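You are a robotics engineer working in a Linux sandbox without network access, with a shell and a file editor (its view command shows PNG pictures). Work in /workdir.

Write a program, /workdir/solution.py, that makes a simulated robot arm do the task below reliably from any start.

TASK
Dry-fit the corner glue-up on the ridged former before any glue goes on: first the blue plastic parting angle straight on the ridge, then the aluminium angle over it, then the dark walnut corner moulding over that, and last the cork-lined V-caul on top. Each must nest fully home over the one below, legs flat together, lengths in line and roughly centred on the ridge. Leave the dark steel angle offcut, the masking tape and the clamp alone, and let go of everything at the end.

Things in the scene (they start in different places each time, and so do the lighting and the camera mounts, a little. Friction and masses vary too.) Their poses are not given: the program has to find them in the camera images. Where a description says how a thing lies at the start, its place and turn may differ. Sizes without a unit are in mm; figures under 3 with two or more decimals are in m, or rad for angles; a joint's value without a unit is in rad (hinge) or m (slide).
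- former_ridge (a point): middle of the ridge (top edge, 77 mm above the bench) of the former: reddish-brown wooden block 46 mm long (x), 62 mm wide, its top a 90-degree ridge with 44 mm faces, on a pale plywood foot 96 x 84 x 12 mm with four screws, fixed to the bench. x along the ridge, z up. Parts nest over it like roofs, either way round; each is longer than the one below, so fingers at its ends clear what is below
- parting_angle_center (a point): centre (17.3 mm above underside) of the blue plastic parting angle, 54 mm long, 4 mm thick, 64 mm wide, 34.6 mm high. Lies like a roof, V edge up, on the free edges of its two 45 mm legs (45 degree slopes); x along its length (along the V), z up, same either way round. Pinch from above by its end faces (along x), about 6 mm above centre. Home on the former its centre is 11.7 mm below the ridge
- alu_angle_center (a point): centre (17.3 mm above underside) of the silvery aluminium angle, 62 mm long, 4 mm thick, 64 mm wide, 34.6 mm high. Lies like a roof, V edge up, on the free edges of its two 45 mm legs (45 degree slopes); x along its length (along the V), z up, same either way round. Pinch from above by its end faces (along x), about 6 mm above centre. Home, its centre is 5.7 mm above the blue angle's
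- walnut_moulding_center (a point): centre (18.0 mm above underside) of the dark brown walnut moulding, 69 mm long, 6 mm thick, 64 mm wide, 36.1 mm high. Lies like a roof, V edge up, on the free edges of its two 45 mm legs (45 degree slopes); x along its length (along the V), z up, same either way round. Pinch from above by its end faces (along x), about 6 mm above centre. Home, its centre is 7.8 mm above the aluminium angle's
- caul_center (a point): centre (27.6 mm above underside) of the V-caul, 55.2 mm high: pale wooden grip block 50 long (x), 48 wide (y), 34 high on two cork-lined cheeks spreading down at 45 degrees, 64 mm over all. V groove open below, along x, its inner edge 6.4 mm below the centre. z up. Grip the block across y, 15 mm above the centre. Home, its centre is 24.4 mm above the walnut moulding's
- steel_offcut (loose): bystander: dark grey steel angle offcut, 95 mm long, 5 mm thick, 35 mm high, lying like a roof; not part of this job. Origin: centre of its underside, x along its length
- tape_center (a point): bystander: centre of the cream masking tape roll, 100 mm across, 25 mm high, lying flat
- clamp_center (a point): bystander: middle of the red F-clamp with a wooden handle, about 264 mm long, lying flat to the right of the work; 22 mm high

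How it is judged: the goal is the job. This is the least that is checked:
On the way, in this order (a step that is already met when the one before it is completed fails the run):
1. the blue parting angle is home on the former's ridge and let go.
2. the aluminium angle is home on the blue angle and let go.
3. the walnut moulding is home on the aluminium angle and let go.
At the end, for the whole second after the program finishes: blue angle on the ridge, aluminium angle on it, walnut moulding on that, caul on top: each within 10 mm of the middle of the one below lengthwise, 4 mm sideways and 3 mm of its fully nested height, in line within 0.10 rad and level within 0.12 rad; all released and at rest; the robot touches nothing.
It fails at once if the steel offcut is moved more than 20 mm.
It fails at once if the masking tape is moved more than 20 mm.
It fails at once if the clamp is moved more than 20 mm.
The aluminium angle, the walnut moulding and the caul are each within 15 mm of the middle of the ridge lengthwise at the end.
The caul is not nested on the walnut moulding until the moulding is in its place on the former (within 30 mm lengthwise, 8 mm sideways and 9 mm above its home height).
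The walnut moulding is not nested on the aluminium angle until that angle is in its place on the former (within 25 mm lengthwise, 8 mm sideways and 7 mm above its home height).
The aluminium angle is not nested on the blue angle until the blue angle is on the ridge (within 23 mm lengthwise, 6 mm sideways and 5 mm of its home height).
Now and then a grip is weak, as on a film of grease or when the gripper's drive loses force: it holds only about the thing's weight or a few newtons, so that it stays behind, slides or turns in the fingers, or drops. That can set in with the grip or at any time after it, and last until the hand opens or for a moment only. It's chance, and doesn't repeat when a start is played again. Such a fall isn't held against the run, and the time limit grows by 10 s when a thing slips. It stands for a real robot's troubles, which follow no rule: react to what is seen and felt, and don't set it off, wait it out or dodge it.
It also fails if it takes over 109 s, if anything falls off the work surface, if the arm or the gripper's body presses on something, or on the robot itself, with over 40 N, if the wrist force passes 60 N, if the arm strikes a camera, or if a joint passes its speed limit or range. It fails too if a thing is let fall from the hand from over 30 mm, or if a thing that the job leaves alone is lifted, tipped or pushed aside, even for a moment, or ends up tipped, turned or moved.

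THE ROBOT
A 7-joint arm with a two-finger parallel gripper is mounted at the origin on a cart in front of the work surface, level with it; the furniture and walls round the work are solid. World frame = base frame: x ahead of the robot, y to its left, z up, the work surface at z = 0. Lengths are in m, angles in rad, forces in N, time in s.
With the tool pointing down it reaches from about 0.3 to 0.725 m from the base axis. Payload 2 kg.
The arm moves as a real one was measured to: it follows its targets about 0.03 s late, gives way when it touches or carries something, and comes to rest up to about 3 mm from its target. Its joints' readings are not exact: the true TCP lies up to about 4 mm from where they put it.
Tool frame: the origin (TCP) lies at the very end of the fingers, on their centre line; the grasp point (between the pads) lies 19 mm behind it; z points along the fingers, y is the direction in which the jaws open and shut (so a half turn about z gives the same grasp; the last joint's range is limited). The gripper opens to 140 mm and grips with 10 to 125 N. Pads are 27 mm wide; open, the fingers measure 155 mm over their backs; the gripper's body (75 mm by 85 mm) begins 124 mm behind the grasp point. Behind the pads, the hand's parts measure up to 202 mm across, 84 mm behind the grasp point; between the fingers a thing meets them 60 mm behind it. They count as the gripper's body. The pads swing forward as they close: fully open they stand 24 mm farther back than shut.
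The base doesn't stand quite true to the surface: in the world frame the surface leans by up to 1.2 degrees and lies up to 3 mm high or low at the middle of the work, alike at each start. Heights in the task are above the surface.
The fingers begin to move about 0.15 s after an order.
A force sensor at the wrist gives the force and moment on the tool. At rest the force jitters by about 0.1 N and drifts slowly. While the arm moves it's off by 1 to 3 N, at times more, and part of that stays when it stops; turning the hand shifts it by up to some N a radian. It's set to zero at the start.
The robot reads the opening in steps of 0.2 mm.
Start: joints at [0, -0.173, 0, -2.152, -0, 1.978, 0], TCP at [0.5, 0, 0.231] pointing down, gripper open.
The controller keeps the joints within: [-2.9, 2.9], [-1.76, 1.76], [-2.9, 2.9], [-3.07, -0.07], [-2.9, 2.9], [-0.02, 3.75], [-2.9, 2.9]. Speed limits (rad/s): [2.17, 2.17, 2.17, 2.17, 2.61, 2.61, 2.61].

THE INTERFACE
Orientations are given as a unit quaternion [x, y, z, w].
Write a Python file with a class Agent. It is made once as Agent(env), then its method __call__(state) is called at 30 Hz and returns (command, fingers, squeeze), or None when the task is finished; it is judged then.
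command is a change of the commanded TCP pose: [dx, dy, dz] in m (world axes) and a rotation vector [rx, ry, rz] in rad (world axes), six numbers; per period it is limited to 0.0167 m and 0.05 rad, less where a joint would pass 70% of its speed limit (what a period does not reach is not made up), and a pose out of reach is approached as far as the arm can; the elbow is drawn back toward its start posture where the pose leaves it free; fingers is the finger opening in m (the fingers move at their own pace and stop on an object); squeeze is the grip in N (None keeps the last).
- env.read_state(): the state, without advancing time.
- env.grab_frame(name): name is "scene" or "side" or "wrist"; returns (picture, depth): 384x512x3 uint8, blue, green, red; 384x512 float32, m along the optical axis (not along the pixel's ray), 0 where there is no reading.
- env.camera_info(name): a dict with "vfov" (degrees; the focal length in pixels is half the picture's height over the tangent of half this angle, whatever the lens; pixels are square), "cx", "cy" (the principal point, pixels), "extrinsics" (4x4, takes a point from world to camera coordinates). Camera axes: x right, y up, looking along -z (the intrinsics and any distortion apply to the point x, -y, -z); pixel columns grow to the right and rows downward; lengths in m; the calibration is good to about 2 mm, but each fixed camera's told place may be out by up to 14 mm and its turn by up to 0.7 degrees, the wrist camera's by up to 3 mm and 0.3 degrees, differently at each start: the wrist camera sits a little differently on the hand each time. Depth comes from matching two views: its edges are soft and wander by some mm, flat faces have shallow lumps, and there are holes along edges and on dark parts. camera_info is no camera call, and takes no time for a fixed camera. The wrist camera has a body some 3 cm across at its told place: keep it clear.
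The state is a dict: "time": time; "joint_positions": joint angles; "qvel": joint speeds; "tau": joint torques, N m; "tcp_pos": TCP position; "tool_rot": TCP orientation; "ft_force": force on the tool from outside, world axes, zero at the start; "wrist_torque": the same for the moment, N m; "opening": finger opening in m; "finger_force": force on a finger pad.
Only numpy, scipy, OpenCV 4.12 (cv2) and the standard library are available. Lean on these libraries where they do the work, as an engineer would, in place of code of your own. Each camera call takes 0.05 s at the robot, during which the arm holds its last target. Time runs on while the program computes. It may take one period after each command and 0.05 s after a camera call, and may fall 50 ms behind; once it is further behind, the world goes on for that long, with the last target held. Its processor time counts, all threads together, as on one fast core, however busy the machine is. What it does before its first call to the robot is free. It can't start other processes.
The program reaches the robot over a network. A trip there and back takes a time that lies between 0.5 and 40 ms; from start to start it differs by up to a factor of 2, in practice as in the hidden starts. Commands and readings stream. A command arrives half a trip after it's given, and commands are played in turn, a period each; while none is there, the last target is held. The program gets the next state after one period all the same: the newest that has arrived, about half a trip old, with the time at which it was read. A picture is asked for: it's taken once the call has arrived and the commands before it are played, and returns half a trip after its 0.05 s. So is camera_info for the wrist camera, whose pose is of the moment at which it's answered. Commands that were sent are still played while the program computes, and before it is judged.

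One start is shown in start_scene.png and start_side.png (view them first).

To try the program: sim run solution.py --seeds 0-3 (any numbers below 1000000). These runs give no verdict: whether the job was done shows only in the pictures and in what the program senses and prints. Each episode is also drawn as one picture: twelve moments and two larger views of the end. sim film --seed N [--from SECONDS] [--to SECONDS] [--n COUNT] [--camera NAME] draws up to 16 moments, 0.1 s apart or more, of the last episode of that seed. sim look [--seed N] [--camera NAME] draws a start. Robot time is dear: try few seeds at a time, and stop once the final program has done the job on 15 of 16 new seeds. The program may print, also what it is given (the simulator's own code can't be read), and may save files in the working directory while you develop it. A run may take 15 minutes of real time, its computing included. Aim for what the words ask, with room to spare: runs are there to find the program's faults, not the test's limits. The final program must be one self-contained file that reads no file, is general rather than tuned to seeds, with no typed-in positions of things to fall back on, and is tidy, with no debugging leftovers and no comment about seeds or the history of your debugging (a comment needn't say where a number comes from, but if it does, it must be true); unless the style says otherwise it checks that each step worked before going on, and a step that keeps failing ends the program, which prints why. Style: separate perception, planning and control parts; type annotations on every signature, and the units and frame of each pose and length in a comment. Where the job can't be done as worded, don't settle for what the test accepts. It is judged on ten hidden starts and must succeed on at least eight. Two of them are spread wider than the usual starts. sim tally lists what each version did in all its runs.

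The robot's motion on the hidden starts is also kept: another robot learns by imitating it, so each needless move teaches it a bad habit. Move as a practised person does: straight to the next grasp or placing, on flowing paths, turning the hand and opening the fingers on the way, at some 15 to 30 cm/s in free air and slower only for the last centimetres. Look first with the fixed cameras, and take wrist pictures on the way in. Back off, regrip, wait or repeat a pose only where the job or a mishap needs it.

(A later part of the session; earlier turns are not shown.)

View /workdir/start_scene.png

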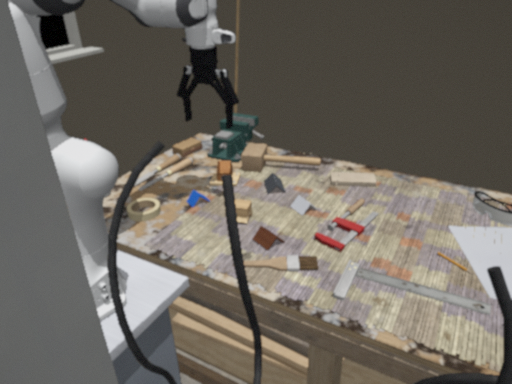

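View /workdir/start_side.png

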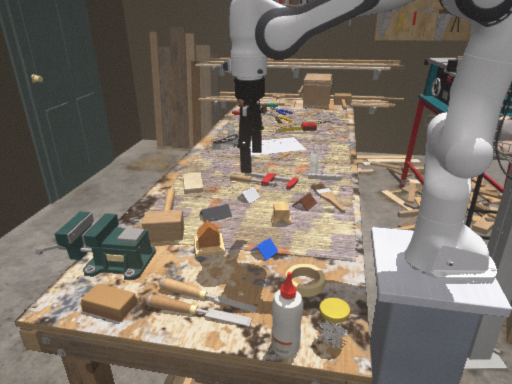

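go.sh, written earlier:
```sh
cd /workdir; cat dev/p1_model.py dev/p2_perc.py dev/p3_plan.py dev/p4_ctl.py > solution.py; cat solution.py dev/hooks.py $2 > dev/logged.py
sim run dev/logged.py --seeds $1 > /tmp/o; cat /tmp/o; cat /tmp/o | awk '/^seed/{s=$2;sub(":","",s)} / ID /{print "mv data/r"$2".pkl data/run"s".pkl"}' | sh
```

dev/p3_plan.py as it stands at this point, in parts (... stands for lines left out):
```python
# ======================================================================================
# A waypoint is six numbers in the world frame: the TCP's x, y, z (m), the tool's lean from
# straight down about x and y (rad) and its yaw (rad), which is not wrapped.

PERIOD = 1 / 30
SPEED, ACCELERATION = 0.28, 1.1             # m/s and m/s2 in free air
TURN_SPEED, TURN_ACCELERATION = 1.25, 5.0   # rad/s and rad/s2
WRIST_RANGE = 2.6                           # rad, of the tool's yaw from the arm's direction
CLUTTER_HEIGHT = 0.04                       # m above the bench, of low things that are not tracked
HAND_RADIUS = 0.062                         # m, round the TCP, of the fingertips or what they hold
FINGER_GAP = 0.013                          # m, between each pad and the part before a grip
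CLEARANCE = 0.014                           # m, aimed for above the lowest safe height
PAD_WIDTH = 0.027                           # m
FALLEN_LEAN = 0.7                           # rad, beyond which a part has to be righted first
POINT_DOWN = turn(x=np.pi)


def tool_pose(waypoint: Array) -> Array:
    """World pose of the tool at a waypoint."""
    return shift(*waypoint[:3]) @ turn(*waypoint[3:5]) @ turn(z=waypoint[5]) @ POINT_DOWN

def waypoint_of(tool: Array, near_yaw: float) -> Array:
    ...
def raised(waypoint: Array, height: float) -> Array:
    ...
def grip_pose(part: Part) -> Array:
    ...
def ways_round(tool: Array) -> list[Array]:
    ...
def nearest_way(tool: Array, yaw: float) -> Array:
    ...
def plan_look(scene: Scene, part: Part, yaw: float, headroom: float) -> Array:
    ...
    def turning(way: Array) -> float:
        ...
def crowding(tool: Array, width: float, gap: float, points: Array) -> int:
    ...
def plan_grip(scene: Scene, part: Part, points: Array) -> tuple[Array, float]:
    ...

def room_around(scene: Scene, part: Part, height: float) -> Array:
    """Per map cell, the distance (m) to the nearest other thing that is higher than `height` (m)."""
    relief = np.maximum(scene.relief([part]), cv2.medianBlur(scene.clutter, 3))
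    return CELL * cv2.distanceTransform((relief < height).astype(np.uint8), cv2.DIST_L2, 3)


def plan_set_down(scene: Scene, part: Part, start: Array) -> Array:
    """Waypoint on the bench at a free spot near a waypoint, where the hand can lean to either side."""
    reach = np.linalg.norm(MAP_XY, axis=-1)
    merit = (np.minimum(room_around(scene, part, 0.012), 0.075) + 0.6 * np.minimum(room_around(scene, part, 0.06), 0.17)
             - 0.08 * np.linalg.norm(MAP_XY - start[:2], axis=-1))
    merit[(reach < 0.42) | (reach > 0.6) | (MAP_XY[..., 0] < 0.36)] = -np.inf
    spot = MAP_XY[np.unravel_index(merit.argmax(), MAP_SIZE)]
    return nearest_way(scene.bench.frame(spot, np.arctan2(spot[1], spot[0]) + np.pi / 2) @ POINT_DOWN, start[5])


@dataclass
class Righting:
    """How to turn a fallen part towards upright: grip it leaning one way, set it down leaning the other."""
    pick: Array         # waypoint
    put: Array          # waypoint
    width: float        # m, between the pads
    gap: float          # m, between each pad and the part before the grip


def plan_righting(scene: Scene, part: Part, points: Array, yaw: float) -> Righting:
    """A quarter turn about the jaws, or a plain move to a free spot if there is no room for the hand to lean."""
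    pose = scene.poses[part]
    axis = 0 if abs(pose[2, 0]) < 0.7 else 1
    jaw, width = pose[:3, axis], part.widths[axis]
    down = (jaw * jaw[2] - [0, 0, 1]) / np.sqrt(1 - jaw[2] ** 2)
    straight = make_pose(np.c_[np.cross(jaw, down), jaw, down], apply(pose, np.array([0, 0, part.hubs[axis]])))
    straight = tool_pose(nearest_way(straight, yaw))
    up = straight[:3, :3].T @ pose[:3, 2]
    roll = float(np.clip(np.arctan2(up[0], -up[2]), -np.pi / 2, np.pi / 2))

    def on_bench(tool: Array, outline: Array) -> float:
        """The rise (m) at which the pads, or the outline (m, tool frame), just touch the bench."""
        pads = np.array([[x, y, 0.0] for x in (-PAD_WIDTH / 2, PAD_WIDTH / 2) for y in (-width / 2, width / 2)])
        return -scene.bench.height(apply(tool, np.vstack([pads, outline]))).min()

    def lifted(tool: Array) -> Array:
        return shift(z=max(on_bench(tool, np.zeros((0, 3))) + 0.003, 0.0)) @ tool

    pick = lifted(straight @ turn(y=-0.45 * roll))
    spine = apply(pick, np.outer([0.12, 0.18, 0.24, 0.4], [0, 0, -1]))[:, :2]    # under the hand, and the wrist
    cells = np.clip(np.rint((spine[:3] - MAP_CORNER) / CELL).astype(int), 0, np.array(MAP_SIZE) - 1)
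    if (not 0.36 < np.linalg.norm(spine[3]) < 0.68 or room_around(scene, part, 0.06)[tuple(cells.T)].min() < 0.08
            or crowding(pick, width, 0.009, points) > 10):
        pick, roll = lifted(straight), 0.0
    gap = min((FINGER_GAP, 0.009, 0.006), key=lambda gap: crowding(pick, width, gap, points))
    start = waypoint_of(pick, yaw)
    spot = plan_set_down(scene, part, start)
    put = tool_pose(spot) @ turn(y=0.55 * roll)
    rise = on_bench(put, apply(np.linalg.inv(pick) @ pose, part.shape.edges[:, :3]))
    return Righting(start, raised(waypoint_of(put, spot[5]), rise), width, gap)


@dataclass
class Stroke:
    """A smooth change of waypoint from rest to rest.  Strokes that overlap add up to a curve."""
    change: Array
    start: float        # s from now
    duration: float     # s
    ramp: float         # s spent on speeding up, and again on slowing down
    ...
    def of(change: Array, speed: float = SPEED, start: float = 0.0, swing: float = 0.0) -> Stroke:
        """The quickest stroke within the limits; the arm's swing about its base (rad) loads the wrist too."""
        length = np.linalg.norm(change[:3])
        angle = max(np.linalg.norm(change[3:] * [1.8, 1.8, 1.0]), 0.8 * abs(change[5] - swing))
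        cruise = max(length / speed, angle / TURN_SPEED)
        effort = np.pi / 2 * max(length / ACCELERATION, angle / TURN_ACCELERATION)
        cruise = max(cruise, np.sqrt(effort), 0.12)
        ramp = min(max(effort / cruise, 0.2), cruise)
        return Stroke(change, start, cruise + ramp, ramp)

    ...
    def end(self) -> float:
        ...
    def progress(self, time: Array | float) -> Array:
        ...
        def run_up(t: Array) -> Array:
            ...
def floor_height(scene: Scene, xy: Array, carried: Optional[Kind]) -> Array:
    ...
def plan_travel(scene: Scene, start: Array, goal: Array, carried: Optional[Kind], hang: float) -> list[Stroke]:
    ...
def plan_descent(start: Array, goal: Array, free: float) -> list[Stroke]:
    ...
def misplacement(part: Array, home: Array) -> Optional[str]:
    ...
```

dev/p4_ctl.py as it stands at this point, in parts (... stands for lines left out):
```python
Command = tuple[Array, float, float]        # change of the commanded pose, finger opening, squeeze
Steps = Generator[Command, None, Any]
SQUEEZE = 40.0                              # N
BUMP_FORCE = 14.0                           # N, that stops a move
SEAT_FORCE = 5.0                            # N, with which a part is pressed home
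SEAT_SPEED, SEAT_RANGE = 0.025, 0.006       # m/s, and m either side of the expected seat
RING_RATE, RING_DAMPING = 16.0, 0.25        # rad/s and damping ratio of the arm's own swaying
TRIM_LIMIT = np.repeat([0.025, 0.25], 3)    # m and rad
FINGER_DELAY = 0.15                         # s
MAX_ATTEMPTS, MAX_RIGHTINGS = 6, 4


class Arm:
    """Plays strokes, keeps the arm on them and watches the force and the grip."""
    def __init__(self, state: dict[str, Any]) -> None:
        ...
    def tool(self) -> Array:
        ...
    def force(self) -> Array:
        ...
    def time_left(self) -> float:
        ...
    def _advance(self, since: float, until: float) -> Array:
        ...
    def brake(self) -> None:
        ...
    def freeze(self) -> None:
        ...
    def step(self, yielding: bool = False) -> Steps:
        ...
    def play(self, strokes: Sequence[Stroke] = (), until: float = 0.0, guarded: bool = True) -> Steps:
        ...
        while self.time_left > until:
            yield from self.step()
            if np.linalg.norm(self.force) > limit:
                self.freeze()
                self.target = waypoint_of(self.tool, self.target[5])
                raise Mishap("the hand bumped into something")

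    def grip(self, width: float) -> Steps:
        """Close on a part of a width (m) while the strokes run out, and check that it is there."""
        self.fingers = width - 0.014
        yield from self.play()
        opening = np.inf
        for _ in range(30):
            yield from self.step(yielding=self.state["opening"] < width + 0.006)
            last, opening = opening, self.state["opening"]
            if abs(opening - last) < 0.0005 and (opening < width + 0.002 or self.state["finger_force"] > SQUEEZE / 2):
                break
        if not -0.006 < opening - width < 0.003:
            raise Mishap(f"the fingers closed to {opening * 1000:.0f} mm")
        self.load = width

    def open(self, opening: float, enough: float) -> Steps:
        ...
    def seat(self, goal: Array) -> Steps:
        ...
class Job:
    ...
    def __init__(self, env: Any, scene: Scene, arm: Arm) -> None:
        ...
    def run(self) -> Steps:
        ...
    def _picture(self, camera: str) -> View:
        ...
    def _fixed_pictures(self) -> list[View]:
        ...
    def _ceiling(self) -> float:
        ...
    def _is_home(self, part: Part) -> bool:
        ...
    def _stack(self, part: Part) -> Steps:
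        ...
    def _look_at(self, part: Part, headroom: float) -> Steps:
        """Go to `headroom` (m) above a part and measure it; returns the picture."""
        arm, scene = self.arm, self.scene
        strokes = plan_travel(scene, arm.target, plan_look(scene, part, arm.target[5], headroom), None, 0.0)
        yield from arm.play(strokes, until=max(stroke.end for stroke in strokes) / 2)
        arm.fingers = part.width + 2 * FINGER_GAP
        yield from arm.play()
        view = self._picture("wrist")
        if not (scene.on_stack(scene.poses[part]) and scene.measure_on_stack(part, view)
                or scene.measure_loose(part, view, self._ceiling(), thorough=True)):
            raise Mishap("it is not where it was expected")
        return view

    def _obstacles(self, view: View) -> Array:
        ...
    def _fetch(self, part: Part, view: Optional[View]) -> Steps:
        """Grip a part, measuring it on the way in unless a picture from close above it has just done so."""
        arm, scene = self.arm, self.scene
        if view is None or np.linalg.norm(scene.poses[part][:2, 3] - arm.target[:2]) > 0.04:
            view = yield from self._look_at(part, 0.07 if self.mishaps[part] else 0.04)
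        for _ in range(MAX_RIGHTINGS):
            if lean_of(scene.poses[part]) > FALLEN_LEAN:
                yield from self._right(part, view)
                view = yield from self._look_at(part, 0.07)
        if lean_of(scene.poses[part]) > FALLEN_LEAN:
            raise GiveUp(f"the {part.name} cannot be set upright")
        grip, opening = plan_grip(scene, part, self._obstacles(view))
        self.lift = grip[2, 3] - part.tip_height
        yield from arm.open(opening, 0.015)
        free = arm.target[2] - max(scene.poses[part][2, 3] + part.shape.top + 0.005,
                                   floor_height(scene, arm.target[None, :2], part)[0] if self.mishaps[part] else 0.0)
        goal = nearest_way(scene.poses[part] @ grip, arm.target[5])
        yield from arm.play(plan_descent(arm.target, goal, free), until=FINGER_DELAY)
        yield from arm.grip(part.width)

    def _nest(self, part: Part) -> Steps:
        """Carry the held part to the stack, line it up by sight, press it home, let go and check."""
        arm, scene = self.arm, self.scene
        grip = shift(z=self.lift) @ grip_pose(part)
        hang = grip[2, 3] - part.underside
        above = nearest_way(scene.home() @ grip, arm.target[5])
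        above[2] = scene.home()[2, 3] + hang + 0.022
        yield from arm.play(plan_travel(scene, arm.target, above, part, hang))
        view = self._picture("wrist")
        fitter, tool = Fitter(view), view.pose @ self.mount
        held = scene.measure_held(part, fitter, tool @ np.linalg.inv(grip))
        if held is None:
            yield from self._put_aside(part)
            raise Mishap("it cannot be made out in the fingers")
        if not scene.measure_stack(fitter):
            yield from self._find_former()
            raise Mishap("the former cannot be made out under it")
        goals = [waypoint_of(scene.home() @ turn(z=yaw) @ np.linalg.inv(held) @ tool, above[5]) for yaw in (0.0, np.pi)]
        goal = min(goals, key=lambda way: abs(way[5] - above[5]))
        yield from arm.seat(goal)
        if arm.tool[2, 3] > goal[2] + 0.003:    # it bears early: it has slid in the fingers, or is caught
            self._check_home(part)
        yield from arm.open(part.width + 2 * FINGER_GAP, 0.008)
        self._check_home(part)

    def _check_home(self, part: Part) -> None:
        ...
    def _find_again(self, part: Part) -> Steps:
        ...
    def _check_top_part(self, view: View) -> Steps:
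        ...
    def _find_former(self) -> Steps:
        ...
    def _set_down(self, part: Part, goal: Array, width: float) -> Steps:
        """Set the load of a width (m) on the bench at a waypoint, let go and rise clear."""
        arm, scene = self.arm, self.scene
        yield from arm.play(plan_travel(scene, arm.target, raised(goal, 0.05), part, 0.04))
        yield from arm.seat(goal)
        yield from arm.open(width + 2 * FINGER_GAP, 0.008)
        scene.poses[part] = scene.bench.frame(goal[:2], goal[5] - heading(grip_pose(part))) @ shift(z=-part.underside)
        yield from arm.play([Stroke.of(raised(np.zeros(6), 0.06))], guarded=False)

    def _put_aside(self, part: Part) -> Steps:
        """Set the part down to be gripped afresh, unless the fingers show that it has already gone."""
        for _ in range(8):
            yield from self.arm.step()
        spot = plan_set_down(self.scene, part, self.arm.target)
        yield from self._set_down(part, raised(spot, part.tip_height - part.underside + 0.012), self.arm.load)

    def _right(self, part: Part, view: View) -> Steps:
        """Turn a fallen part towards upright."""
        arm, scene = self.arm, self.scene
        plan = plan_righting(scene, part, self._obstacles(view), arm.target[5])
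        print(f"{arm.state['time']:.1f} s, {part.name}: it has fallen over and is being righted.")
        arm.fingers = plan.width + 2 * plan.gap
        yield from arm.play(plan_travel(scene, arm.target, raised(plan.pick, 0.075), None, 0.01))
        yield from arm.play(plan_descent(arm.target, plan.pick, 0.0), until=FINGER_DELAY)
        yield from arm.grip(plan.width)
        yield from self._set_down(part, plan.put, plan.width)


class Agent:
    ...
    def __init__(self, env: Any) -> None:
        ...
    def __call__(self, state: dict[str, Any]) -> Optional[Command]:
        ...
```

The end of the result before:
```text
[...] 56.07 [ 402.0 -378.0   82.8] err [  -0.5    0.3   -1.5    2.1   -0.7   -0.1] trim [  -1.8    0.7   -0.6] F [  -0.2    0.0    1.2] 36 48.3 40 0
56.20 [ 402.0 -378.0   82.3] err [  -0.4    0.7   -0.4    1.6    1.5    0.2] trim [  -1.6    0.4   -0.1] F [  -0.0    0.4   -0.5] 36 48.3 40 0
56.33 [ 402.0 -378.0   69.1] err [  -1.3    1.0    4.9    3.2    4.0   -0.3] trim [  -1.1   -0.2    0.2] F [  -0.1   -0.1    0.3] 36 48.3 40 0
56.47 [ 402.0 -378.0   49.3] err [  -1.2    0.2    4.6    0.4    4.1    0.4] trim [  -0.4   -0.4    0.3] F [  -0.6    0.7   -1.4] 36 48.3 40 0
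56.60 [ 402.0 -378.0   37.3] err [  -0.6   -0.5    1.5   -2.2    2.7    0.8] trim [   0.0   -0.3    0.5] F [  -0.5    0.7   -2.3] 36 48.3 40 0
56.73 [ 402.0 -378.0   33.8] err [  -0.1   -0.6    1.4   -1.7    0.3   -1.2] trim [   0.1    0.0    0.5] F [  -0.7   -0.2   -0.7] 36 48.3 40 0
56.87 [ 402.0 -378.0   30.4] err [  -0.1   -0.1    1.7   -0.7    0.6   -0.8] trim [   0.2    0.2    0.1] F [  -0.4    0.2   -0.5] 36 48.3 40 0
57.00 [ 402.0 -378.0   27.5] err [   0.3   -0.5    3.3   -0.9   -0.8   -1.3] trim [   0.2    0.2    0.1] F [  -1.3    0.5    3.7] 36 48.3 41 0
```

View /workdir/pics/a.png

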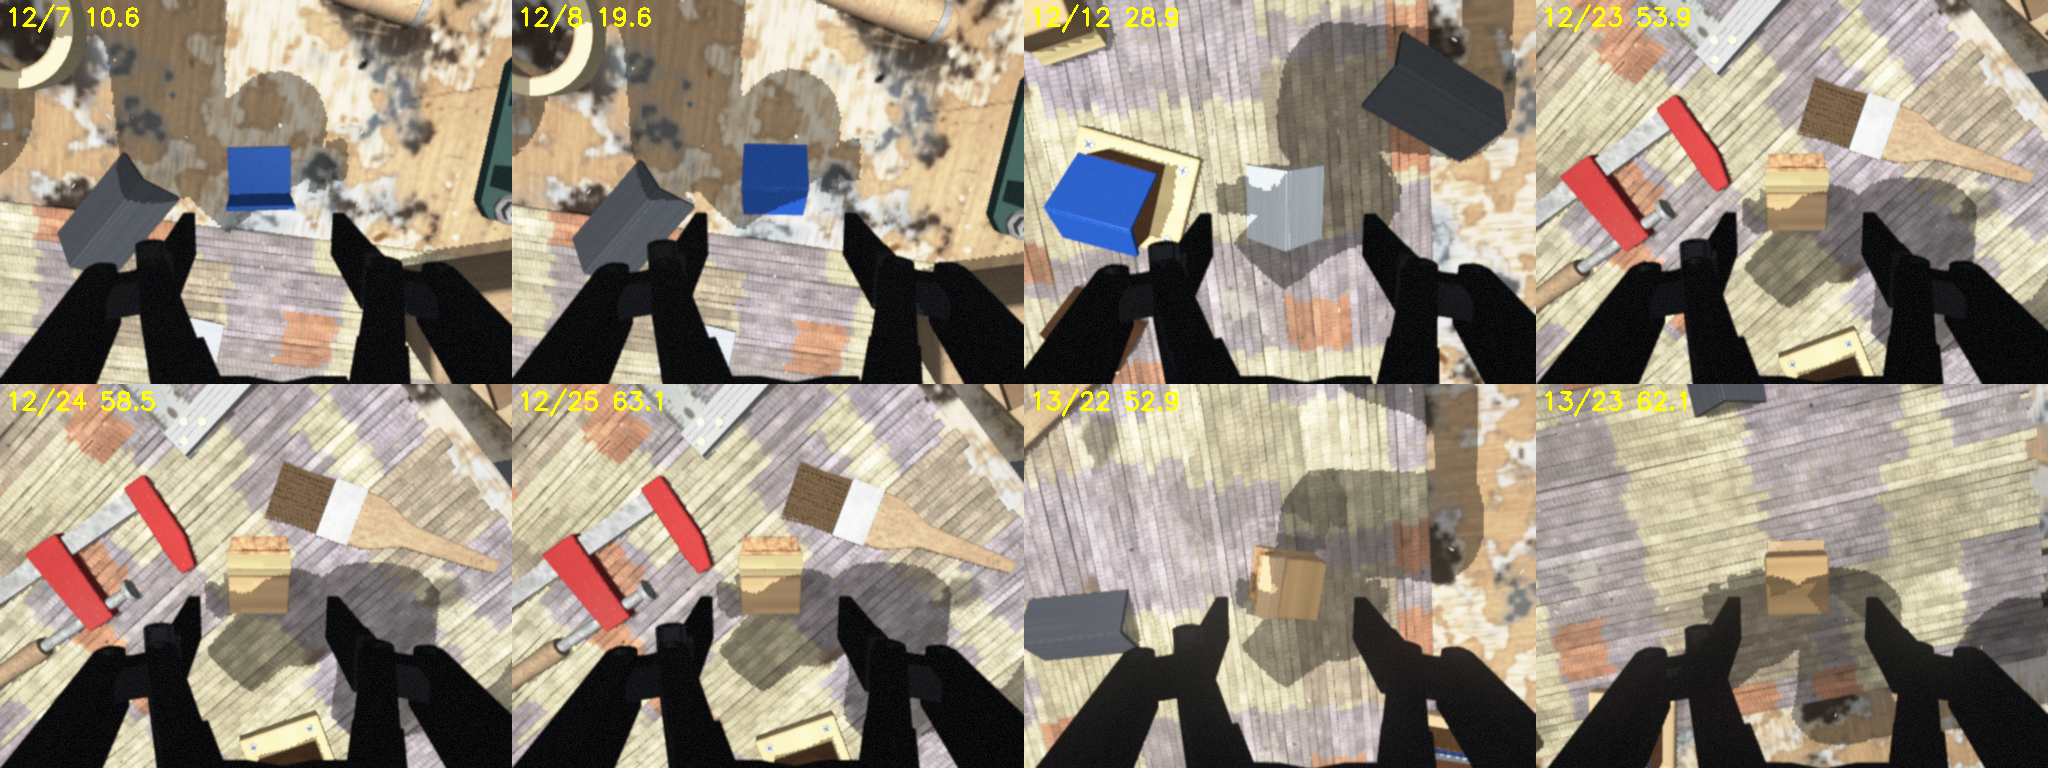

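```bash
cd /workdir; python3 - <<'E'
p=open('dev/p3_plan.py').read()
a=p.index('def plan_set_down'); b=p.index('@dataclass\nclass Righting')
p=p[:a]+'''def room_to_lean(tall_room: Array, xy: Array, towards: Array) -> Array:
    """Least distance (m) from tall things of a hand at world xy (m) that leans along a level unit vector."""
    under_hand = np.stack([xy + distance * towards for distance in (0.08, 0.15, 0.22)])
    cells = np.clip(np.rint((under_hand - MAP_CORNER) / CELL).astype(int), 0, np.array(MAP_SIZE) - 1)
    return tall_room[cells[..., 0], cells[..., 1]].min(0)


def plan_set_down(scene: Scene, part: Part, start: Array) -> Array:
    """Waypoint on the bench at a free spot near a waypoint, where the hand can lean to either side."""
    reach = np.linalg.norm(MAP_XY, axis=-1)
    handy = (reach > 0.42) & (reach < 0.6) & (MAP_XY[..., 0] > 0.36)
    spots, tall_room = MAP_XY[handy], room_around(scene, part, TALL)
    sideways = spots[:, ::-1] * [-1, 1] / reach[handy, None]
    leaning = np.minimum(room_to_lean(tall_room, spots, sideways), room_to_lean(tall_room, spots, -sideways))
    merit = (np.minimum(room_around(scene, part, 0.012)[handy], 0.075) + np.minimum(leaning, LEAN_ROOM + 0.025)
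             - 0.05 * np.linalg.norm(spots - start[:2], axis=1))
    spot = spots[merit.argmax()]
    return nearest_way(scene.bench.frame(spot, np.arctan2(spot[1], spot[0]) + np.pi / 2) @ POINT_DOWN, start[5])


'''+p[b:]
a=p.index('    spine = apply'); b=p.index('        pick, roll = lifted(straight)')
p=p[:a]+'''    wrist, towards = apply(pick, np.array([0, 0, -0.4])), -pick[:2, 2] / np.linalg.norm(pick[:2, 2])
    if (not 0.36 < np.linalg.norm(wrist[:2]) < 0.68 or crowding(pick, width, 0.009, points) > 10
            or room_to_lean(room_around(scene, part, TALL), pick[:2, 3], towards) < LEAN_ROOM):
'''+p[b:]
p=p.replace('POINT_DOWN = turn','TALL, LEAN_ROOM = 0.06, 0.06                # m: a leaning hand keeps that far from what is that high\nPOINT_DOWN = turn')
open('dev/p3_plan.py','w').write(p)
E
cat > dev/tumble2.py <<'E'

_stk=Job._stack; _todo=None
def _stack(s,part):
    global _todo
    if _todo is None: _todo=[BLUE,CAUL] if s.scene.poses[BLUE][1,3]>0 else [ALU,WALNUT]
    if part in _todo:
        _todo.remove(part)
        yield from s._fetch(part,None)
        spot=plan_set_down(s.scene,part,s.arm.target)
        if part is CAUL: put=tool_pose(spot)@turn(y=1.0); h=.04
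        else: put=tool_pose(spot)@turn(z=np.pi/2*np.sign(np.arctan2(spot[1],spot[0])-spot[5]))@turn(x=.95); h=.05
        yield from s._set_down(part,raised(waypoint_of(put,spot[5]),h),part.width)
        print('  TUMBLED',part.name,round(s.arm.state['time'],1)); raise Mishap('test')
    yield from _stk(s,part)
Job._stack=_stack
E
sed -i 's/print(.  placed.,round/np.linalg.norm(r[:3,3])<.04 and print("  placed",round/' dev/hooks.py
sh dev/go.sh 12,14 dev/tumble2.py| grep -v -e drawn -e ID
```

```text
seed 12: stopped at 5.62 s: the arm or the gripper's body pressed on something with over 40 N (arm wrist1 on glue_bench_c2) (5.62 s, 0.32 s of it while the program computed)
  peaks (forces smoothed over 0.04 s; joint_speed as a share of its limit): {'wrist_N': 8.94, 'joint_speed': 0.76}
seed 14: ran (37.89 s, 0.49 s of it while the program computed)
  peaks (forces smoothed over 0.04 s; joint_speed as a share of its limit): {'wrist_N': 12.5, 'joint_speed': 0.76}
  printed:
      seat [-0.5 -0.5  0.1] [-3.2 -0.4  5.6]
      placed 5.6 [-0.2  0.5  0.1] [ 0.009 -0.004 -0.001]
      seat [ 0.3 -0.1 -5.5] [-0.1 -0.2 -0.7]
      TUMBLED aluminium angle 12.4
    12.4 s, aluminium angle: test.
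      seat [-0.6  0.1  0.1] [-3.3 -0.   6.3]
      placed 18.5 [1.  0.7 0.3] [ 0.    -0.005 -0.002]
      seat [ -0.9 -11.    0.1] [ 0.1  0.2 -0.7]
      TUMBLED walnut moulding 26.0
    26.0 s, walnut moulding: test.
    29.4 s, walnut moulding: the hand bumped into something.
      seat [ -0.  -14.3   7.7] [-7.6 -0.8 19.7]
      placed 33.2 [-12.    5.6   7.3] [-0.03  -0.002  0.106]
    33.2 s, walnut moulding: it is off lengthwise by -0.0120.
      seat [ -0.6 -14.4   7.4] [-6.1 -0.2 16.1]
      placed 34.3 [-13.1   6.3   7.1] [-0.057 -0.012  0.102]
    34.3 s, walnut moulding: it is off lengthwise by -0.0131.
      seat [ -0.5 -14.2   7.5] [-6.3  0.7 17.6]
      placed 35.4 [-12.2   6.3   7.1] [-0.052 -0.014  0.106]
    35.4 s, walnut moulding: it is off lengthwise by -0.0122.
      seat [ -0.7 -14.2   7.5] [-7.4  1.6 19.1]
      placed 36.4 [-12.7   6.8   7.5] [-0.059 -0.013  0.101]
    36.4 s, walnut moulding: it is off lengthwise by -0.0127.
    Stopped: the walnut moulding is not home after 6 attempts.
2 run
```

```bash
cd /workdir; ls -t pics | head -3; python3 - <<'E'
import pickle,numpy as np
np.set_printoptions(suppress=True,linewidth=200,precision=2)
lim=np.array([2.17]*4+[2.61]*3)
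for s in (1,2,3,4,5,6,7,8,10,13):
    T=pickle.load(open(f'data/run{s}.pkl','rb'))['ticks']
    print(s,np.abs([t['qvel']/lim for t in T]).max(0),np.abs([t['trim'] for t in T]).max(0)*1e3)
T=pickle.load(open('data/run14.pkl','rb'))['ticks']
for t in T[::5]:
    if 22<t['time']<30: print(round(t['time'],1),t['target'],t['trim']*1e3,t['joint_positions'],t['qvel']/lim)
E
cp pics/$(ls -t pics | grep '_12.png' | head -1) pics/b.png
```

View /workdir/pics/b.png

```text
film_30_14.png
film_30_12.png
a.png
1 [0.19 0.4  0.16 0.46 0.09 0.29 0.61] [2.83 2.59 1.13 8.89 8.05 8.42]
2 [0.2  0.39 0.15 0.58 0.11 0.36 0.63] [2.89 1.86 1.35 5.68 7.42 6.51]
3 [0.2  0.45 0.1  0.44 0.17 0.37 0.61] [ 3.03  2.71  1.58  7.8  10.25  7.8 ]
4 [0.17 0.29 0.14 0.43 0.23 0.4  0.64] [2.64 2.76 1.3  7.99 6.43 8.42]
5 [0.17 0.39 0.14 0.48 0.16 0.33 0.45] [ 2.5   1.93  1.24  5.61  7.68 10.07]
6 [0.21 0.56 0.12 0.46 0.18 0.27 0.59] [2.78 2.44 1.27 4.03 9.89 8.26]
7 [0.15 0.48 0.16 0.41 0.09 0.31 0.42] [2.26 2.35 1.4  6.84 8.31 6.96]
8 [0.21 0.4  0.21 0.51 0.18 0.32 0.65] [2.87 1.99 1.49 6.63 8.58 6.75]
10 [0.22 0.4  0.17 0.44 0.2  0.42 0.58] [2.26 2.67 1.9  6.88 7.06 8.22]
13 [0.24 0.53 0.31 0.45 0.46 0.35 0.64] [3.47 2.6  2.92 7.77 7.72 7.56]
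22.0 [ 0.61  0.07  0.09 -0.36 -0.04 -0.92] [-0.08 -1.64  0.43 -3.33  0.03  5.63] [ 0.39  0.34 -0.12 -1.88 -0.36  2.13  1.37] [ 0.15  0.03 -0.07  0.   -0.11 -0.03  0.55]
22.2 [ 0.6   0.08  0.09 -0.41 -0.05 -1.1 ] [ 0.42 -1.56  0.76 -3.65 -0.31  6.29] [ 0.44  0.36 -0.14 -1.88 -0.41  2.11  1.61] [ 0.15  0.04 -0.07  0.02 -0.1  -0.05  0.55]
22.4 [ 0.6   0.08  0.09 -0.47 -0.06 -1.29] [ 0.65 -1.57  0.89 -3.9  -0.66  6.93] [ 0.5   0.37 -0.17 -1.87 -0.45  2.09  1.85] [ 0.15  0.05 -0.07  0.03 -0.09 -0.05  0.54]
22.5 [ 0.6   0.08  0.09 -0.52 -0.07 -1.47] [ 0.74 -1.55  1.05 -4.13 -1.05  7.53] [ 0.55  0.39 -0.19 -1.86 -0.49  2.06  2.08] [ 0.14  0.06 -0.06  0.03 -0.08 -0.06  0.53]
22.7 [ 0.6   0.09  0.09 -0.57 -0.09 -1.65] [ 0.76 -1.51  1.19 -4.34 -1.38  8.12] [ 0.6   0.41 -0.21 -1.84 -0.52  2.03  2.31] [ 0.14  0.06 -0.06  0.04 -0.07 -0.06  0.52]
22.9 [ 0.6   0.09  0.09 -0.63 -0.1  -1.84] [ 0.75 -1.47  1.33 -4.54 -1.67  8.69] [ 0.65  0.44 -0.24 -1.83 -0.55  2.    2.53] [ 0.14  0.07 -0.06  0.05 -0.07 -0.07  0.51]
23.0 [ 0.6   0.1   0.09 -0.68 -0.11 -2.02] [ 0.7  -1.41  1.46 -4.73 -1.91  9.24] [ 0.7   0.47 -0.26 -1.81 -0.58  1.97  2.75] [ 0.14  0.08 -0.07  0.05 -0.05 -0.07  0.5 ]
23.2 [ 0.59  0.1   0.09 -0.73 -0.12 -2.2 ] [ 0.5  -0.67  1.69 -5.18 -2.82  9.25] [ 0.82  0.51 -0.37 -1.8  -0.56  1.96  2.9 ] [ 0.62  0.17 -0.69  0.    0.26  0.06  0.  ]
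23.4 [ 0.59  0.1   0.09 -0.79 -0.14 -2.39] [  0.73   1.8    3.85 -11.65 -11.07   5.01] [ 1.06  0.59 -0.63 -1.8  -0.41  2.    2.9 ] [ 0.63  0.28 -0.7  -0.01  0.36  0.08  0.  ]
23.5 [ 0.59  0.11  0.09 -0.84 -0.15 -2.57] [  1.64   5.12   7.45 -25.63 -23.66  -3.35] [ 1.28  0.73 -0.89 -1.8  -0.22  2.04  2.9 ] [ 0.6   0.51 -0.7  -0.01  0.52  0.07 -0.  ]
23.7 [ 0.59  0.11  0.09 -0.89 -0.16 -2.75] [  2.3    9.16  11.25 -42.29 -31.24 -14.03] [ 1.48  0.97 -1.13 -1.81  0.04  2.05  2.9 ] [ 0.49  0.75 -0.57  0.01  0.64 -0.02  0.  ]
23.9 [ 0.59  0.11  0.09 -0.94 -0.17 -2.9 ] [  2.79  11.09  13.55 -58.69 -22.25 -29.92] [ 1.61  1.23 -1.29 -1.79  0.3   2.    2.9 ] [ 0.19  0.68 -0.38  0.12  0.54 -0.2  -0.  ]
24.0 [ 0.59  0.11  0.09 -0.95 -0.18 -2.94] [   2.72   12.45   14.29  -76.9    -9.84 -106.94] [ 1.63  1.42 -1.39 -1.74  0.48  1.92  2.9 ] [ 0.02  0.4  -0.23  0.11  0.34 -0.18  0.  ]
24.2 [ 0.59  0.11  0.09 -0.95 -0.18 -2.94] [   1.86   13.71   13.96  -93.99   -2.19 -218.51] [ 1.65  1.62 -1.52 -1.71  0.69  1.81  2.9 ] [ 0.04  0.69 -0.39  0.09  0.54 -0.3  -0.  ]
24.4 [ 0.59  0.11  0.07 -0.95 -0.18 -2.94] [   2.42   13.86   14.31 -101.22    6.61 -250.  ] [ 1.66  1.76 -1.56 -1.69  0.82  1.74  2.9 ] [ 0.    0.02  0.04 -0.05  0.02  0.05  0.  ]
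24.5 [ 0.59  0.11  0.05 -0.95 -0.18 -2.94] [   3.2    17.89   12.73 -108.82   13.42 -250.  ] [ 1.65  1.76 -1.56 -1.71  0.83  1.76  2.89] [-0.01 -0.01  0.06  0.01  0.01  0.01 -0.01]
24.7 [ 0.59  0.11  0.05 -0.95 -0.18 -2.94] [   4.26   22.7     6.22 -119.38   17.01 -250.  ] [ 1.65  1.76 -1.54 -1.7   0.83  1.77  2.9 ] [ 0.   -0.    0.04  0.01  0.    0.01  0.  ]
24.9 [ 0.59  0.11  0.04 -0.95 -0.18 -2.94] [   5.61   25.      0.23 -129.59   19.66 -250.  ] [ 1.65  1.76 -1.53 -1.69  0.82  1.78  2.9 ] [-0.01  0.    0.03  0.01 -0.01  0.01  0.  ]
25.0 [ 0.59  0.11  0.04 -0.95 -0.18 -2.94] [   6.65   25.     -5.   -137.53   21.06 -250.  ] [ 1.64  1.76 -1.52 -1.69  0.82  1.79  2.9 ] [-0.01  0.    0.03 -0.   -0.01  0.02 -0.  ]
25.2 [ 0.59  0.11  0.04 -0.95 -0.18 -2.94] [   6.93   25.     -6.8  -139.99   21.5  -250.  ] [ 1.64  1.76 -1.51 -1.69  0.82  1.79  2.9 ] [-0.   -0.    0.01  0.   -0.    0.01 -0.  ]
25.4 [ 0.59  0.11  0.04 -0.95 -0.18 -2.94] [   6.93   25.     -6.8  -139.99   21.5  -250.  ] [ 1.64  1.76 -1.51 -1.69  0.82  1.79  2.9 ] [ 0.  0.  0. -0. -0.  0.  0.]
25.5 [ 0.59  0.11  0.05 -0.95 -0.18 -2.94] [   7.02   25.     -9.9  -143.41   23.94 -250.  ] [ 1.64  1.76 -1.51 -1.69  0.81  1.79  2.9 ] [ 0.   -0.   -0.05  0.   -0.03 -0.01 -0.01]
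25.7 [ 0.59  0.11  0.08 -0.95 -0.18 -2.94] [   6.26   25.    -10.59 -142.07   28.6  -250.  ] [ 1.64  1.74 -1.55 -1.69  0.79  1.77  2.87] [-0.01 -0.11 -0.12 -0.02 -0.06 -0.06 -0.08]
25.9 [ 0.59  0.11  0.1  -0.95 -0.18 -2.94] [   6.05   25.    -11.03 -146.32   28.16 -250.  ] [ 1.64  1.71 -1.58 -1.7   0.77  1.75  2.85] [-0.   -0.04 -0.03  0.   -0.04 -0.02 -0.02]
26.1 [ 0.59  0.11  0.1  -0.95 -0.18 -2.94] [   6.19   25.    -11.76 -148.51   26.51 -250.  ] [ 1.64  1.71 -1.58 -1.7   0.76  1.75  2.84] [ 0.    0.01 -0.    0.   -0.   -0.    0.  ]
26.2 [ 0.59  0.11  0.1  -0.93 -0.17 -2.88] [   6.37   25.    -12.23 -145.31   25.84 -250.  ] [ 1.64  1.71 -1.58 -1.7   0.76  1.75  2.8 ] [-0.02 -0.08  0.02 -0.    0.   -0.   -0.24]
26.4 [ 0.59  0.11  0.1  -0.88 -0.16 -2.72] [   7.08   25.    -11.9  -143.97   15.42 -250.  ] [ 1.62  1.64 -1.56 -1.7   0.75  1.75  2.64] [-0.09 -0.29  0.07 -0.   -0.08  0.05 -0.42]
26.6 [ 0.59  0.11  0.1  -0.82 -0.15 -2.54] [   6.83   25.    -12.55 -144.96   -7.96 -250.  ] [ 1.59  1.51 -1.51 -1.71  0.68  1.81  2.49] [-0.03 -0.41  0.2  -0.08 -0.22  0.16 -0.31]
26.8 [ 0.59  0.11  0.1  -0.77 -0.14 -2.36] [   6.95   25.    -13.12 -144.1   -33.14 -250.  ] [ 1.58  1.37 -1.44 -1.75  0.58  1.87  2.36] [-0.04 -0.37  0.17 -0.09 -0.21  0.14 -0.3 ]
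26.9 [ 0.59  0.11  0.1  -0.71 -0.13 -2.18] [   7.5    25.    -13.24 -139.88  -57.75 -250.  ] [ 1.56  1.23 -1.38 -1.77  0.49  1.93  2.23] [-0.08 -0.37  0.17 -0.07 -0.22  0.13 -0.31]
27.1 [ 0.59  0.11  0.1  -0.66 -0.12 -2.  ] [   7.54   25.    -13.52 -133.12  -81.58 -250.  ] [ 1.53  1.1  -1.32 -1.8   0.4   1.99  2.09] [-0.08 -0.35  0.16 -0.08 -0.21  0.12 -0.3 ]
27.2 [ 0.59  0.11  0.1  -0.6  -0.11 -1.82] [   7.72   25.    -13.72 -122.94 -102.42 -250.  ] [ 1.5   0.98 -1.26 -1.83  0.31  2.03  1.96] [-0.1  -0.33  0.16 -0.08 -0.2   0.1  -0.31]
27.4 [ 0.59  0.11  0.1  -0.54 -0.1  -1.64] [   7.93   25.    -13.85 -109.56 -119.75 -250.  ] [ 1.46  0.86 -1.21 -1.86  0.22  2.07  1.82] [-0.13 -0.32  0.17 -0.07 -0.2   0.08 -0.32]
27.6 [ 0.59  0.1   0.1  -0.49 -0.09 -1.45] [   8.03   25.    -14.05  -93.4  -133.23 -250.  ] [ 1.41  0.75 -1.14 -1.88  0.14  2.11  1.68] [-0.15 -0.29  0.17 -0.07 -0.18  0.07 -0.33]
27.8 [ 0.59  0.1   0.1  -0.43 -0.08 -1.27] [   8.16   25.    -14.16  -74.59 -142.16 -250.  ] [ 1.35  0.65 -1.08 -1.91  0.07  2.14  1.53] [-0.18 -0.27  0.19 -0.07 -0.16  0.06 -0.36]
27.9 [ 0.59  0.1   0.1  -0.38 -0.07 -1.09] [   8.22   25.    -14.27  -53.74 -146.43 -250.  ] [ 1.28  0.56 -1.01 -1.93  0.    2.16  1.37] [-0.21 -0.24  0.2  -0.06 -0.12  0.05 -0.38]
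28.1 [ 0.59  0.1   0.1  -0.32 -0.06 -0.91] [   8.24   25.    -14.33  -31.42 -145.92 -250.  ] [ 1.2   0.48 -0.93 -1.95 -0.04  2.18  1.2 ] [-0.23 -0.2   0.21 -0.06 -0.09  0.05 -0.42]
28.2 [ 0.59  0.1   0.1  -0.26 -0.05 -0.73] [   8.2    25.    -14.34   -8.27 -140.68 -250.  ] [ 1.11  0.41 -0.85 -1.97 -0.07  2.21  1.01] [-0.25 -0.17  0.22 -0.06 -0.04  0.05 -0.45]
28.4 [ 0.59  0.1   0.1  -0.21 -0.04 -0.55] [   8.13   25.    -14.32   14.96 -130.97 -250.  ] [ 1.02  0.35 -0.78 -1.99 -0.08  2.23  0.81] [-0.26 -0.13  0.21 -0.05 -0.    0.05 -0.49]
28.6 [ 0.59  0.1   0.1  -0.15 -0.03 -0.37] [   7.93   25.    -14.4    38.4  -116.6  -250.  ] [ 0.92  0.31 -0.7  -2.01 -0.07  2.25  0.59] [-0.27 -0.11  0.2  -0.04  0.06  0.04 -0.53]
28.8 [ 0.59  0.1   0.1  -0.09 -0.02 -0.19] [   7.83   25.    -14.38   60.42  -98.94 -250.  ] [ 0.82  0.28 -0.63 -2.03 -0.03  2.26  0.36] [-0.27 -0.07  0.2  -0.04  0.1   0.05 -0.56]
28.9 [ 0.59  0.1   0.08 -0.04 -0.01 -0.  ] [   8.15   25.    -14.03   79.84  -79.36 -250.  ] [ 0.72  0.27 -0.55 -2.05  0.03  2.3   0.1 ] [-0.29  0.03  0.22 -0.09  0.17  0.14 -0.6 ]
29.1 [0.59 0.09 0.05 0.   0.   0.13] [   8.96   25.    -13.91   99.47  -58.06 -250.  ] [ 0.62  0.3  -0.47 -2.07  0.11  2.36 -0.13] [-0.27  0.11  0.2  -0.02  0.18  0.1  -0.41]
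29.2 [0.59 0.09 0.03 0.01 0.   0.16] [   9.59   25.    -13.69  121.9   -41.13 -250.  ] [ 0.54  0.35 -0.41 -2.07  0.17  2.39 -0.24] [-0.17  0.14  0.15  0.03  0.11  0.06 -0.11]
29.4 [ 0.59  0.08  0.02 -0.01 -0.01  0.26] [   9.75   25.    -13.6   128.25  -36.92 -250.  ] [ 0.49  0.37 -0.37 -2.06  0.18  2.42 -0.31] [-0.08 -0.06  0.04 -0.08 -0.2   0.16 -0.51]
29.6 [ 0.59  0.08  0.02 -0.01 -0.01  0.26] [   9.28   25.    -13.83  131.7   -29.39 -250.  ] [ 0.46  0.35 -0.35 -2.1   0.15  2.46 -0.34] [-0.07 -0.01  0.08 -0.01 -0.02 -0.02 -0.  ]
29.8 [ 0.59  0.08  0.04 -0.   -0.01  0.26] [   8.38   25.    -13.91  137.6   -16.03 -250.  ] [ 0.44  0.34 -0.33 -2.07  0.14  2.41 -0.34] [-0.06 -0.09  0.03  0.09 -0.04 -0.18  0.02]
29.9 [ 0.59  0.08  0.08 -0.   -0.    0.26] [   6.88   25.    -14.02  139.41   -9.32 -250.  ] [ 0.42  0.28 -0.32 -2.04  0.11  2.32 -0.33] [-0.04 -0.2   0.03  0.09 -0.07 -0.24  0.03]
```

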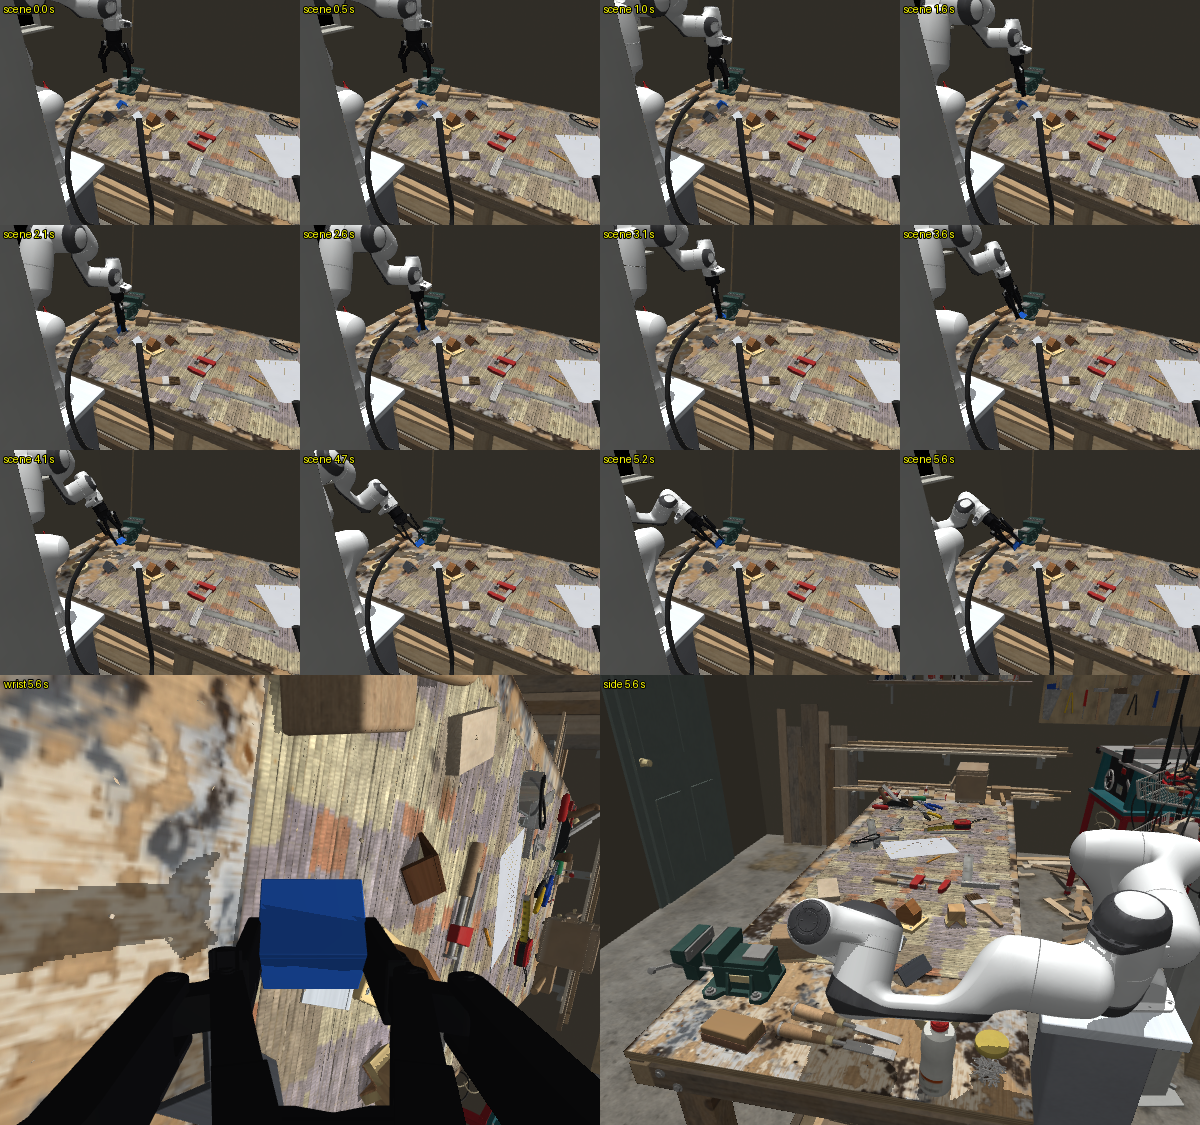

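```bash
cd /workdir; python3 - <<'E'
p=open('dev/p3_plan.py').read()
a=p.index('def plan_set_down'); b=p.index('@dataclass\nclass Righting')
p=p[:a]+'''def plan_set_down(scene: Scene, part: Part, start: Array, lean: float) -> Array:
    """Waypoint on the bench at a free spot near a waypoint, with room to turn the tool by `lean` (rad) about its y.

    The jaws point at the arm's base there, so that the hand leans sideways.
    """
    reach = np.linalg.norm(MAP_XY, axis=-1)
    handy = (reach > 0.42) & (reach < 0.6) & (MAP_XY[..., 0] > 0.36)
    spots, tall_room = np.tile(MAP_XY[handy], (2, 1)), room_around(scene, part, TALL)
    yaws = np.arctan2(spots[:, 1], spots[:, 0]) + np.repeat([np.pi / 2, -np.pi / 2], handy.sum())
    leaning = room_to_lean(tall_room, spots, -np.sign(lean) * np.c_[np.cos(yaws), np.sin(yaws)])
    merit = (np.minimum(np.tile(room_around(scene, part, 0.012)[handy], 2), 0.075) + np.minimum(leaning, LEAN_ROOM + 0.025)
             - 0.05 * np.linalg.norm(spots - start[:2], axis=1) - 0.003 * np.abs(yaws - start[5]))
    best = merit.argmax()
    return waypoint_of(scene.bench.frame(spots[best], yaws[best]) @ POINT_DOWN, yaws[best])


'''+p[b:]
p=p.replace("(0.08, 0.15, 0.22)","(0.08, 0.15, 0.22, 0.3, 0.38)").replace("WRIST_RANGE = 2.6 ","WRIST_RANGE = 2.4 ").replace("0.8 * abs(change[5]","0.87 * abs(change[5]")
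p=p.replace("points: Array, yaw: float) -> Righting","points: Array) -> Righting").replace("    straight = tool_pose(nearest_way(straight, yaw))","    bearing = np.arctan2(pose[1, 3], pose[0, 3])\n    straight = tool_pose(nearest_way(straight, bearing))")
p=p.replace("    pick = lifted(straight @ turn(y=-0.45 * roll))","    pick_lean, put_lean = -0.45 * roll, 0.55 * roll\n    pick = lifted(straight @ turn(y=pick_lean))").replace("pick, roll = lifted(straight), 0.0","pick, put_lean = lifted(straight), 0.0")
p=p.replace("waypoint_of(pick, yaw)","waypoint_of(pick, bearing)").replace("plan_set_down(scene, part, start)","plan_set_down(scene, part, start, put_lean or pick_lean)").replace("turn(y=0.55 * roll)","turn(y=put_lean)")
open('dev/p3_plan.py','w').write(p)
p=open('dev/p4_ctl.py').read()
p=p.replace("self._obstacles(view), arm.target[5])","self._obstacles(view))").replace("plan_set_down(self.scene, part, self.arm.target)","plan_set_down(self.scene, part, self.arm.target, 0.0)").replace("[0.025, 0.25]","[0.05, 0.40]")
p=p.replace('''    def grip(self, width''','''    def arrive(self, strokes: Sequence[Stroke] = ()) -> Steps:
        """Play strokes to their end, and wait for the arm if it has fallen behind."""
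        yield from self.play(strokes)
        for _ in range(8):
            if np.linalg.norm(self.error[:3]) < 0.007 and np.linalg.norm(self.error[3:]) < 0.06:
                return
            yield from self.play([Stroke(np.zeros(6), 0.0, 0.1, 0.05)])
        raise Mishap("the arm cannot get there")

    def grip(self, width''')
p=p.replace("arm.play(plan_travel","arm.arrive(plan_travel").replace("        yield from arm.play()\n        view","        yield from arm.arrive()\n        view")
open('dev/p4_ctl.py','w').write(p)
t=open('dev/tumble2.py').read()
t=t.replace("s.arm.target)\n","s.arm.target,1.)\n").replace("put=tool_pose(spot)@turn(z=np.pi/2*np.sign(np.arctan2(spot[1],spot[0])-spot[5]))@turn(x=.95); h=.05","put=tool_pose(spot)@turn(y=1.1)@turn(z=-np.pi/2*np.sign(np.arctan2(spot[1],spot[0])-spot[5])); h=.045")
open('dev/tumble2.py','w').write(t)
E
sh dev/go.sh 12,14 dev/tumble2.py| grep -v -e drawn -e ID
```

```text
seed 12: ran (47.3 s, 0.92 s of it while the program computed)
  peaks (forces smoothed over 0.04 s; joint_speed as a share of its limit): {'wrist_N': 7.65, 'joint_speed': 0.63}
  printed:
      seat [ 0.2  0.1 -5.5] [-0.4  0.2 -0.3]
      TUMBLED blue parting angle 6.6
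    6.6 s, blue parting angle: test.
      seat [-0.6  0.3  0.4] [-3.6  0.4  6.7]
      placed 12.6 [ 0.8 -0.  -0.1] [ 0.017 -0.006  0.004]
      seat [-0.6  0.   0.3] [-3.2  0.9  7.5]
      placed 18.2 [0.3 0.2 0.5] [ 0.015 -0.012  0.008]
      seat [-0.6  0.2  0.4] [-3.2  1.1  6.7]
      placed 22.5 [-0.3 -0.2  0.1] [ 0.026 -0.007 -0.002]
      seat [ 0.5 -0.1 -5.6] [-0.2  0.3 -1. ]
      TUMBLED V-caul 29.9
    29.9 s, V-caul: test.
    32.5 s, V-caul: it has fallen over and is being righted.
      seat [ 1.1  0.2 -3.7] [-1.  -0.2  3.5]
      seat [ 0.3 -0.2  0.6] [-1.2  0.9  5.5]
      placed 45.3 [-0.4 -1.1  0.5] [ 0.007 -0.038 -0.009]
    All four parts are nested on the former.
seed 14: ran (37.83 s, 0.61 s of it while the program computed)
  peaks (forces smoothed over 0.04 s; joint_speed as a share of its limit): {'wrist_N': 7.89, 'joint_speed': 0.64}
  printed:
      seat [-0.6 -0.5  0.1] [-2.5 -0.4  5.3]
      placed 5.7 [-0.1  0.7  0. ] [ 0.006 -0.008 -0.002]
      seat [ 0.2 -0.1 -5.5] [-0.1  0.3 -0.6]
      TUMBLED aluminium angle 12.3
    12.3 s, aluminium angle: test.
      seat [-0.7 -0.7 -0.2] [-3.  0.  6.]
      placed 17.9 [-0.2  1.   0.7] [ 0.003 -0.009 -0.003]
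      seat [ 0.3  0.1 -5.5] [-0.1  0.  -0.4]
      TUMBLED walnut moulding 24.0
    24.0 s, walnut moulding: test.
      seat [-0.7 -0.3 -0.1] [-3.4 -1.   6.7]
      placed 29.5 [-0.5  0.5  0. ] [ 0.015 -0.007 -0.005]
    32.3 s, V-caul: it slipped from the fingers.
      seat [-0.6 -0.6 -0. ] [-3.1 -0.6  6.7]
      placed 35.8 [-0.5  0.4 -0.1] [-0.036 -0.031 -0.011]
    All four parts are nested on the former.
2 run
```

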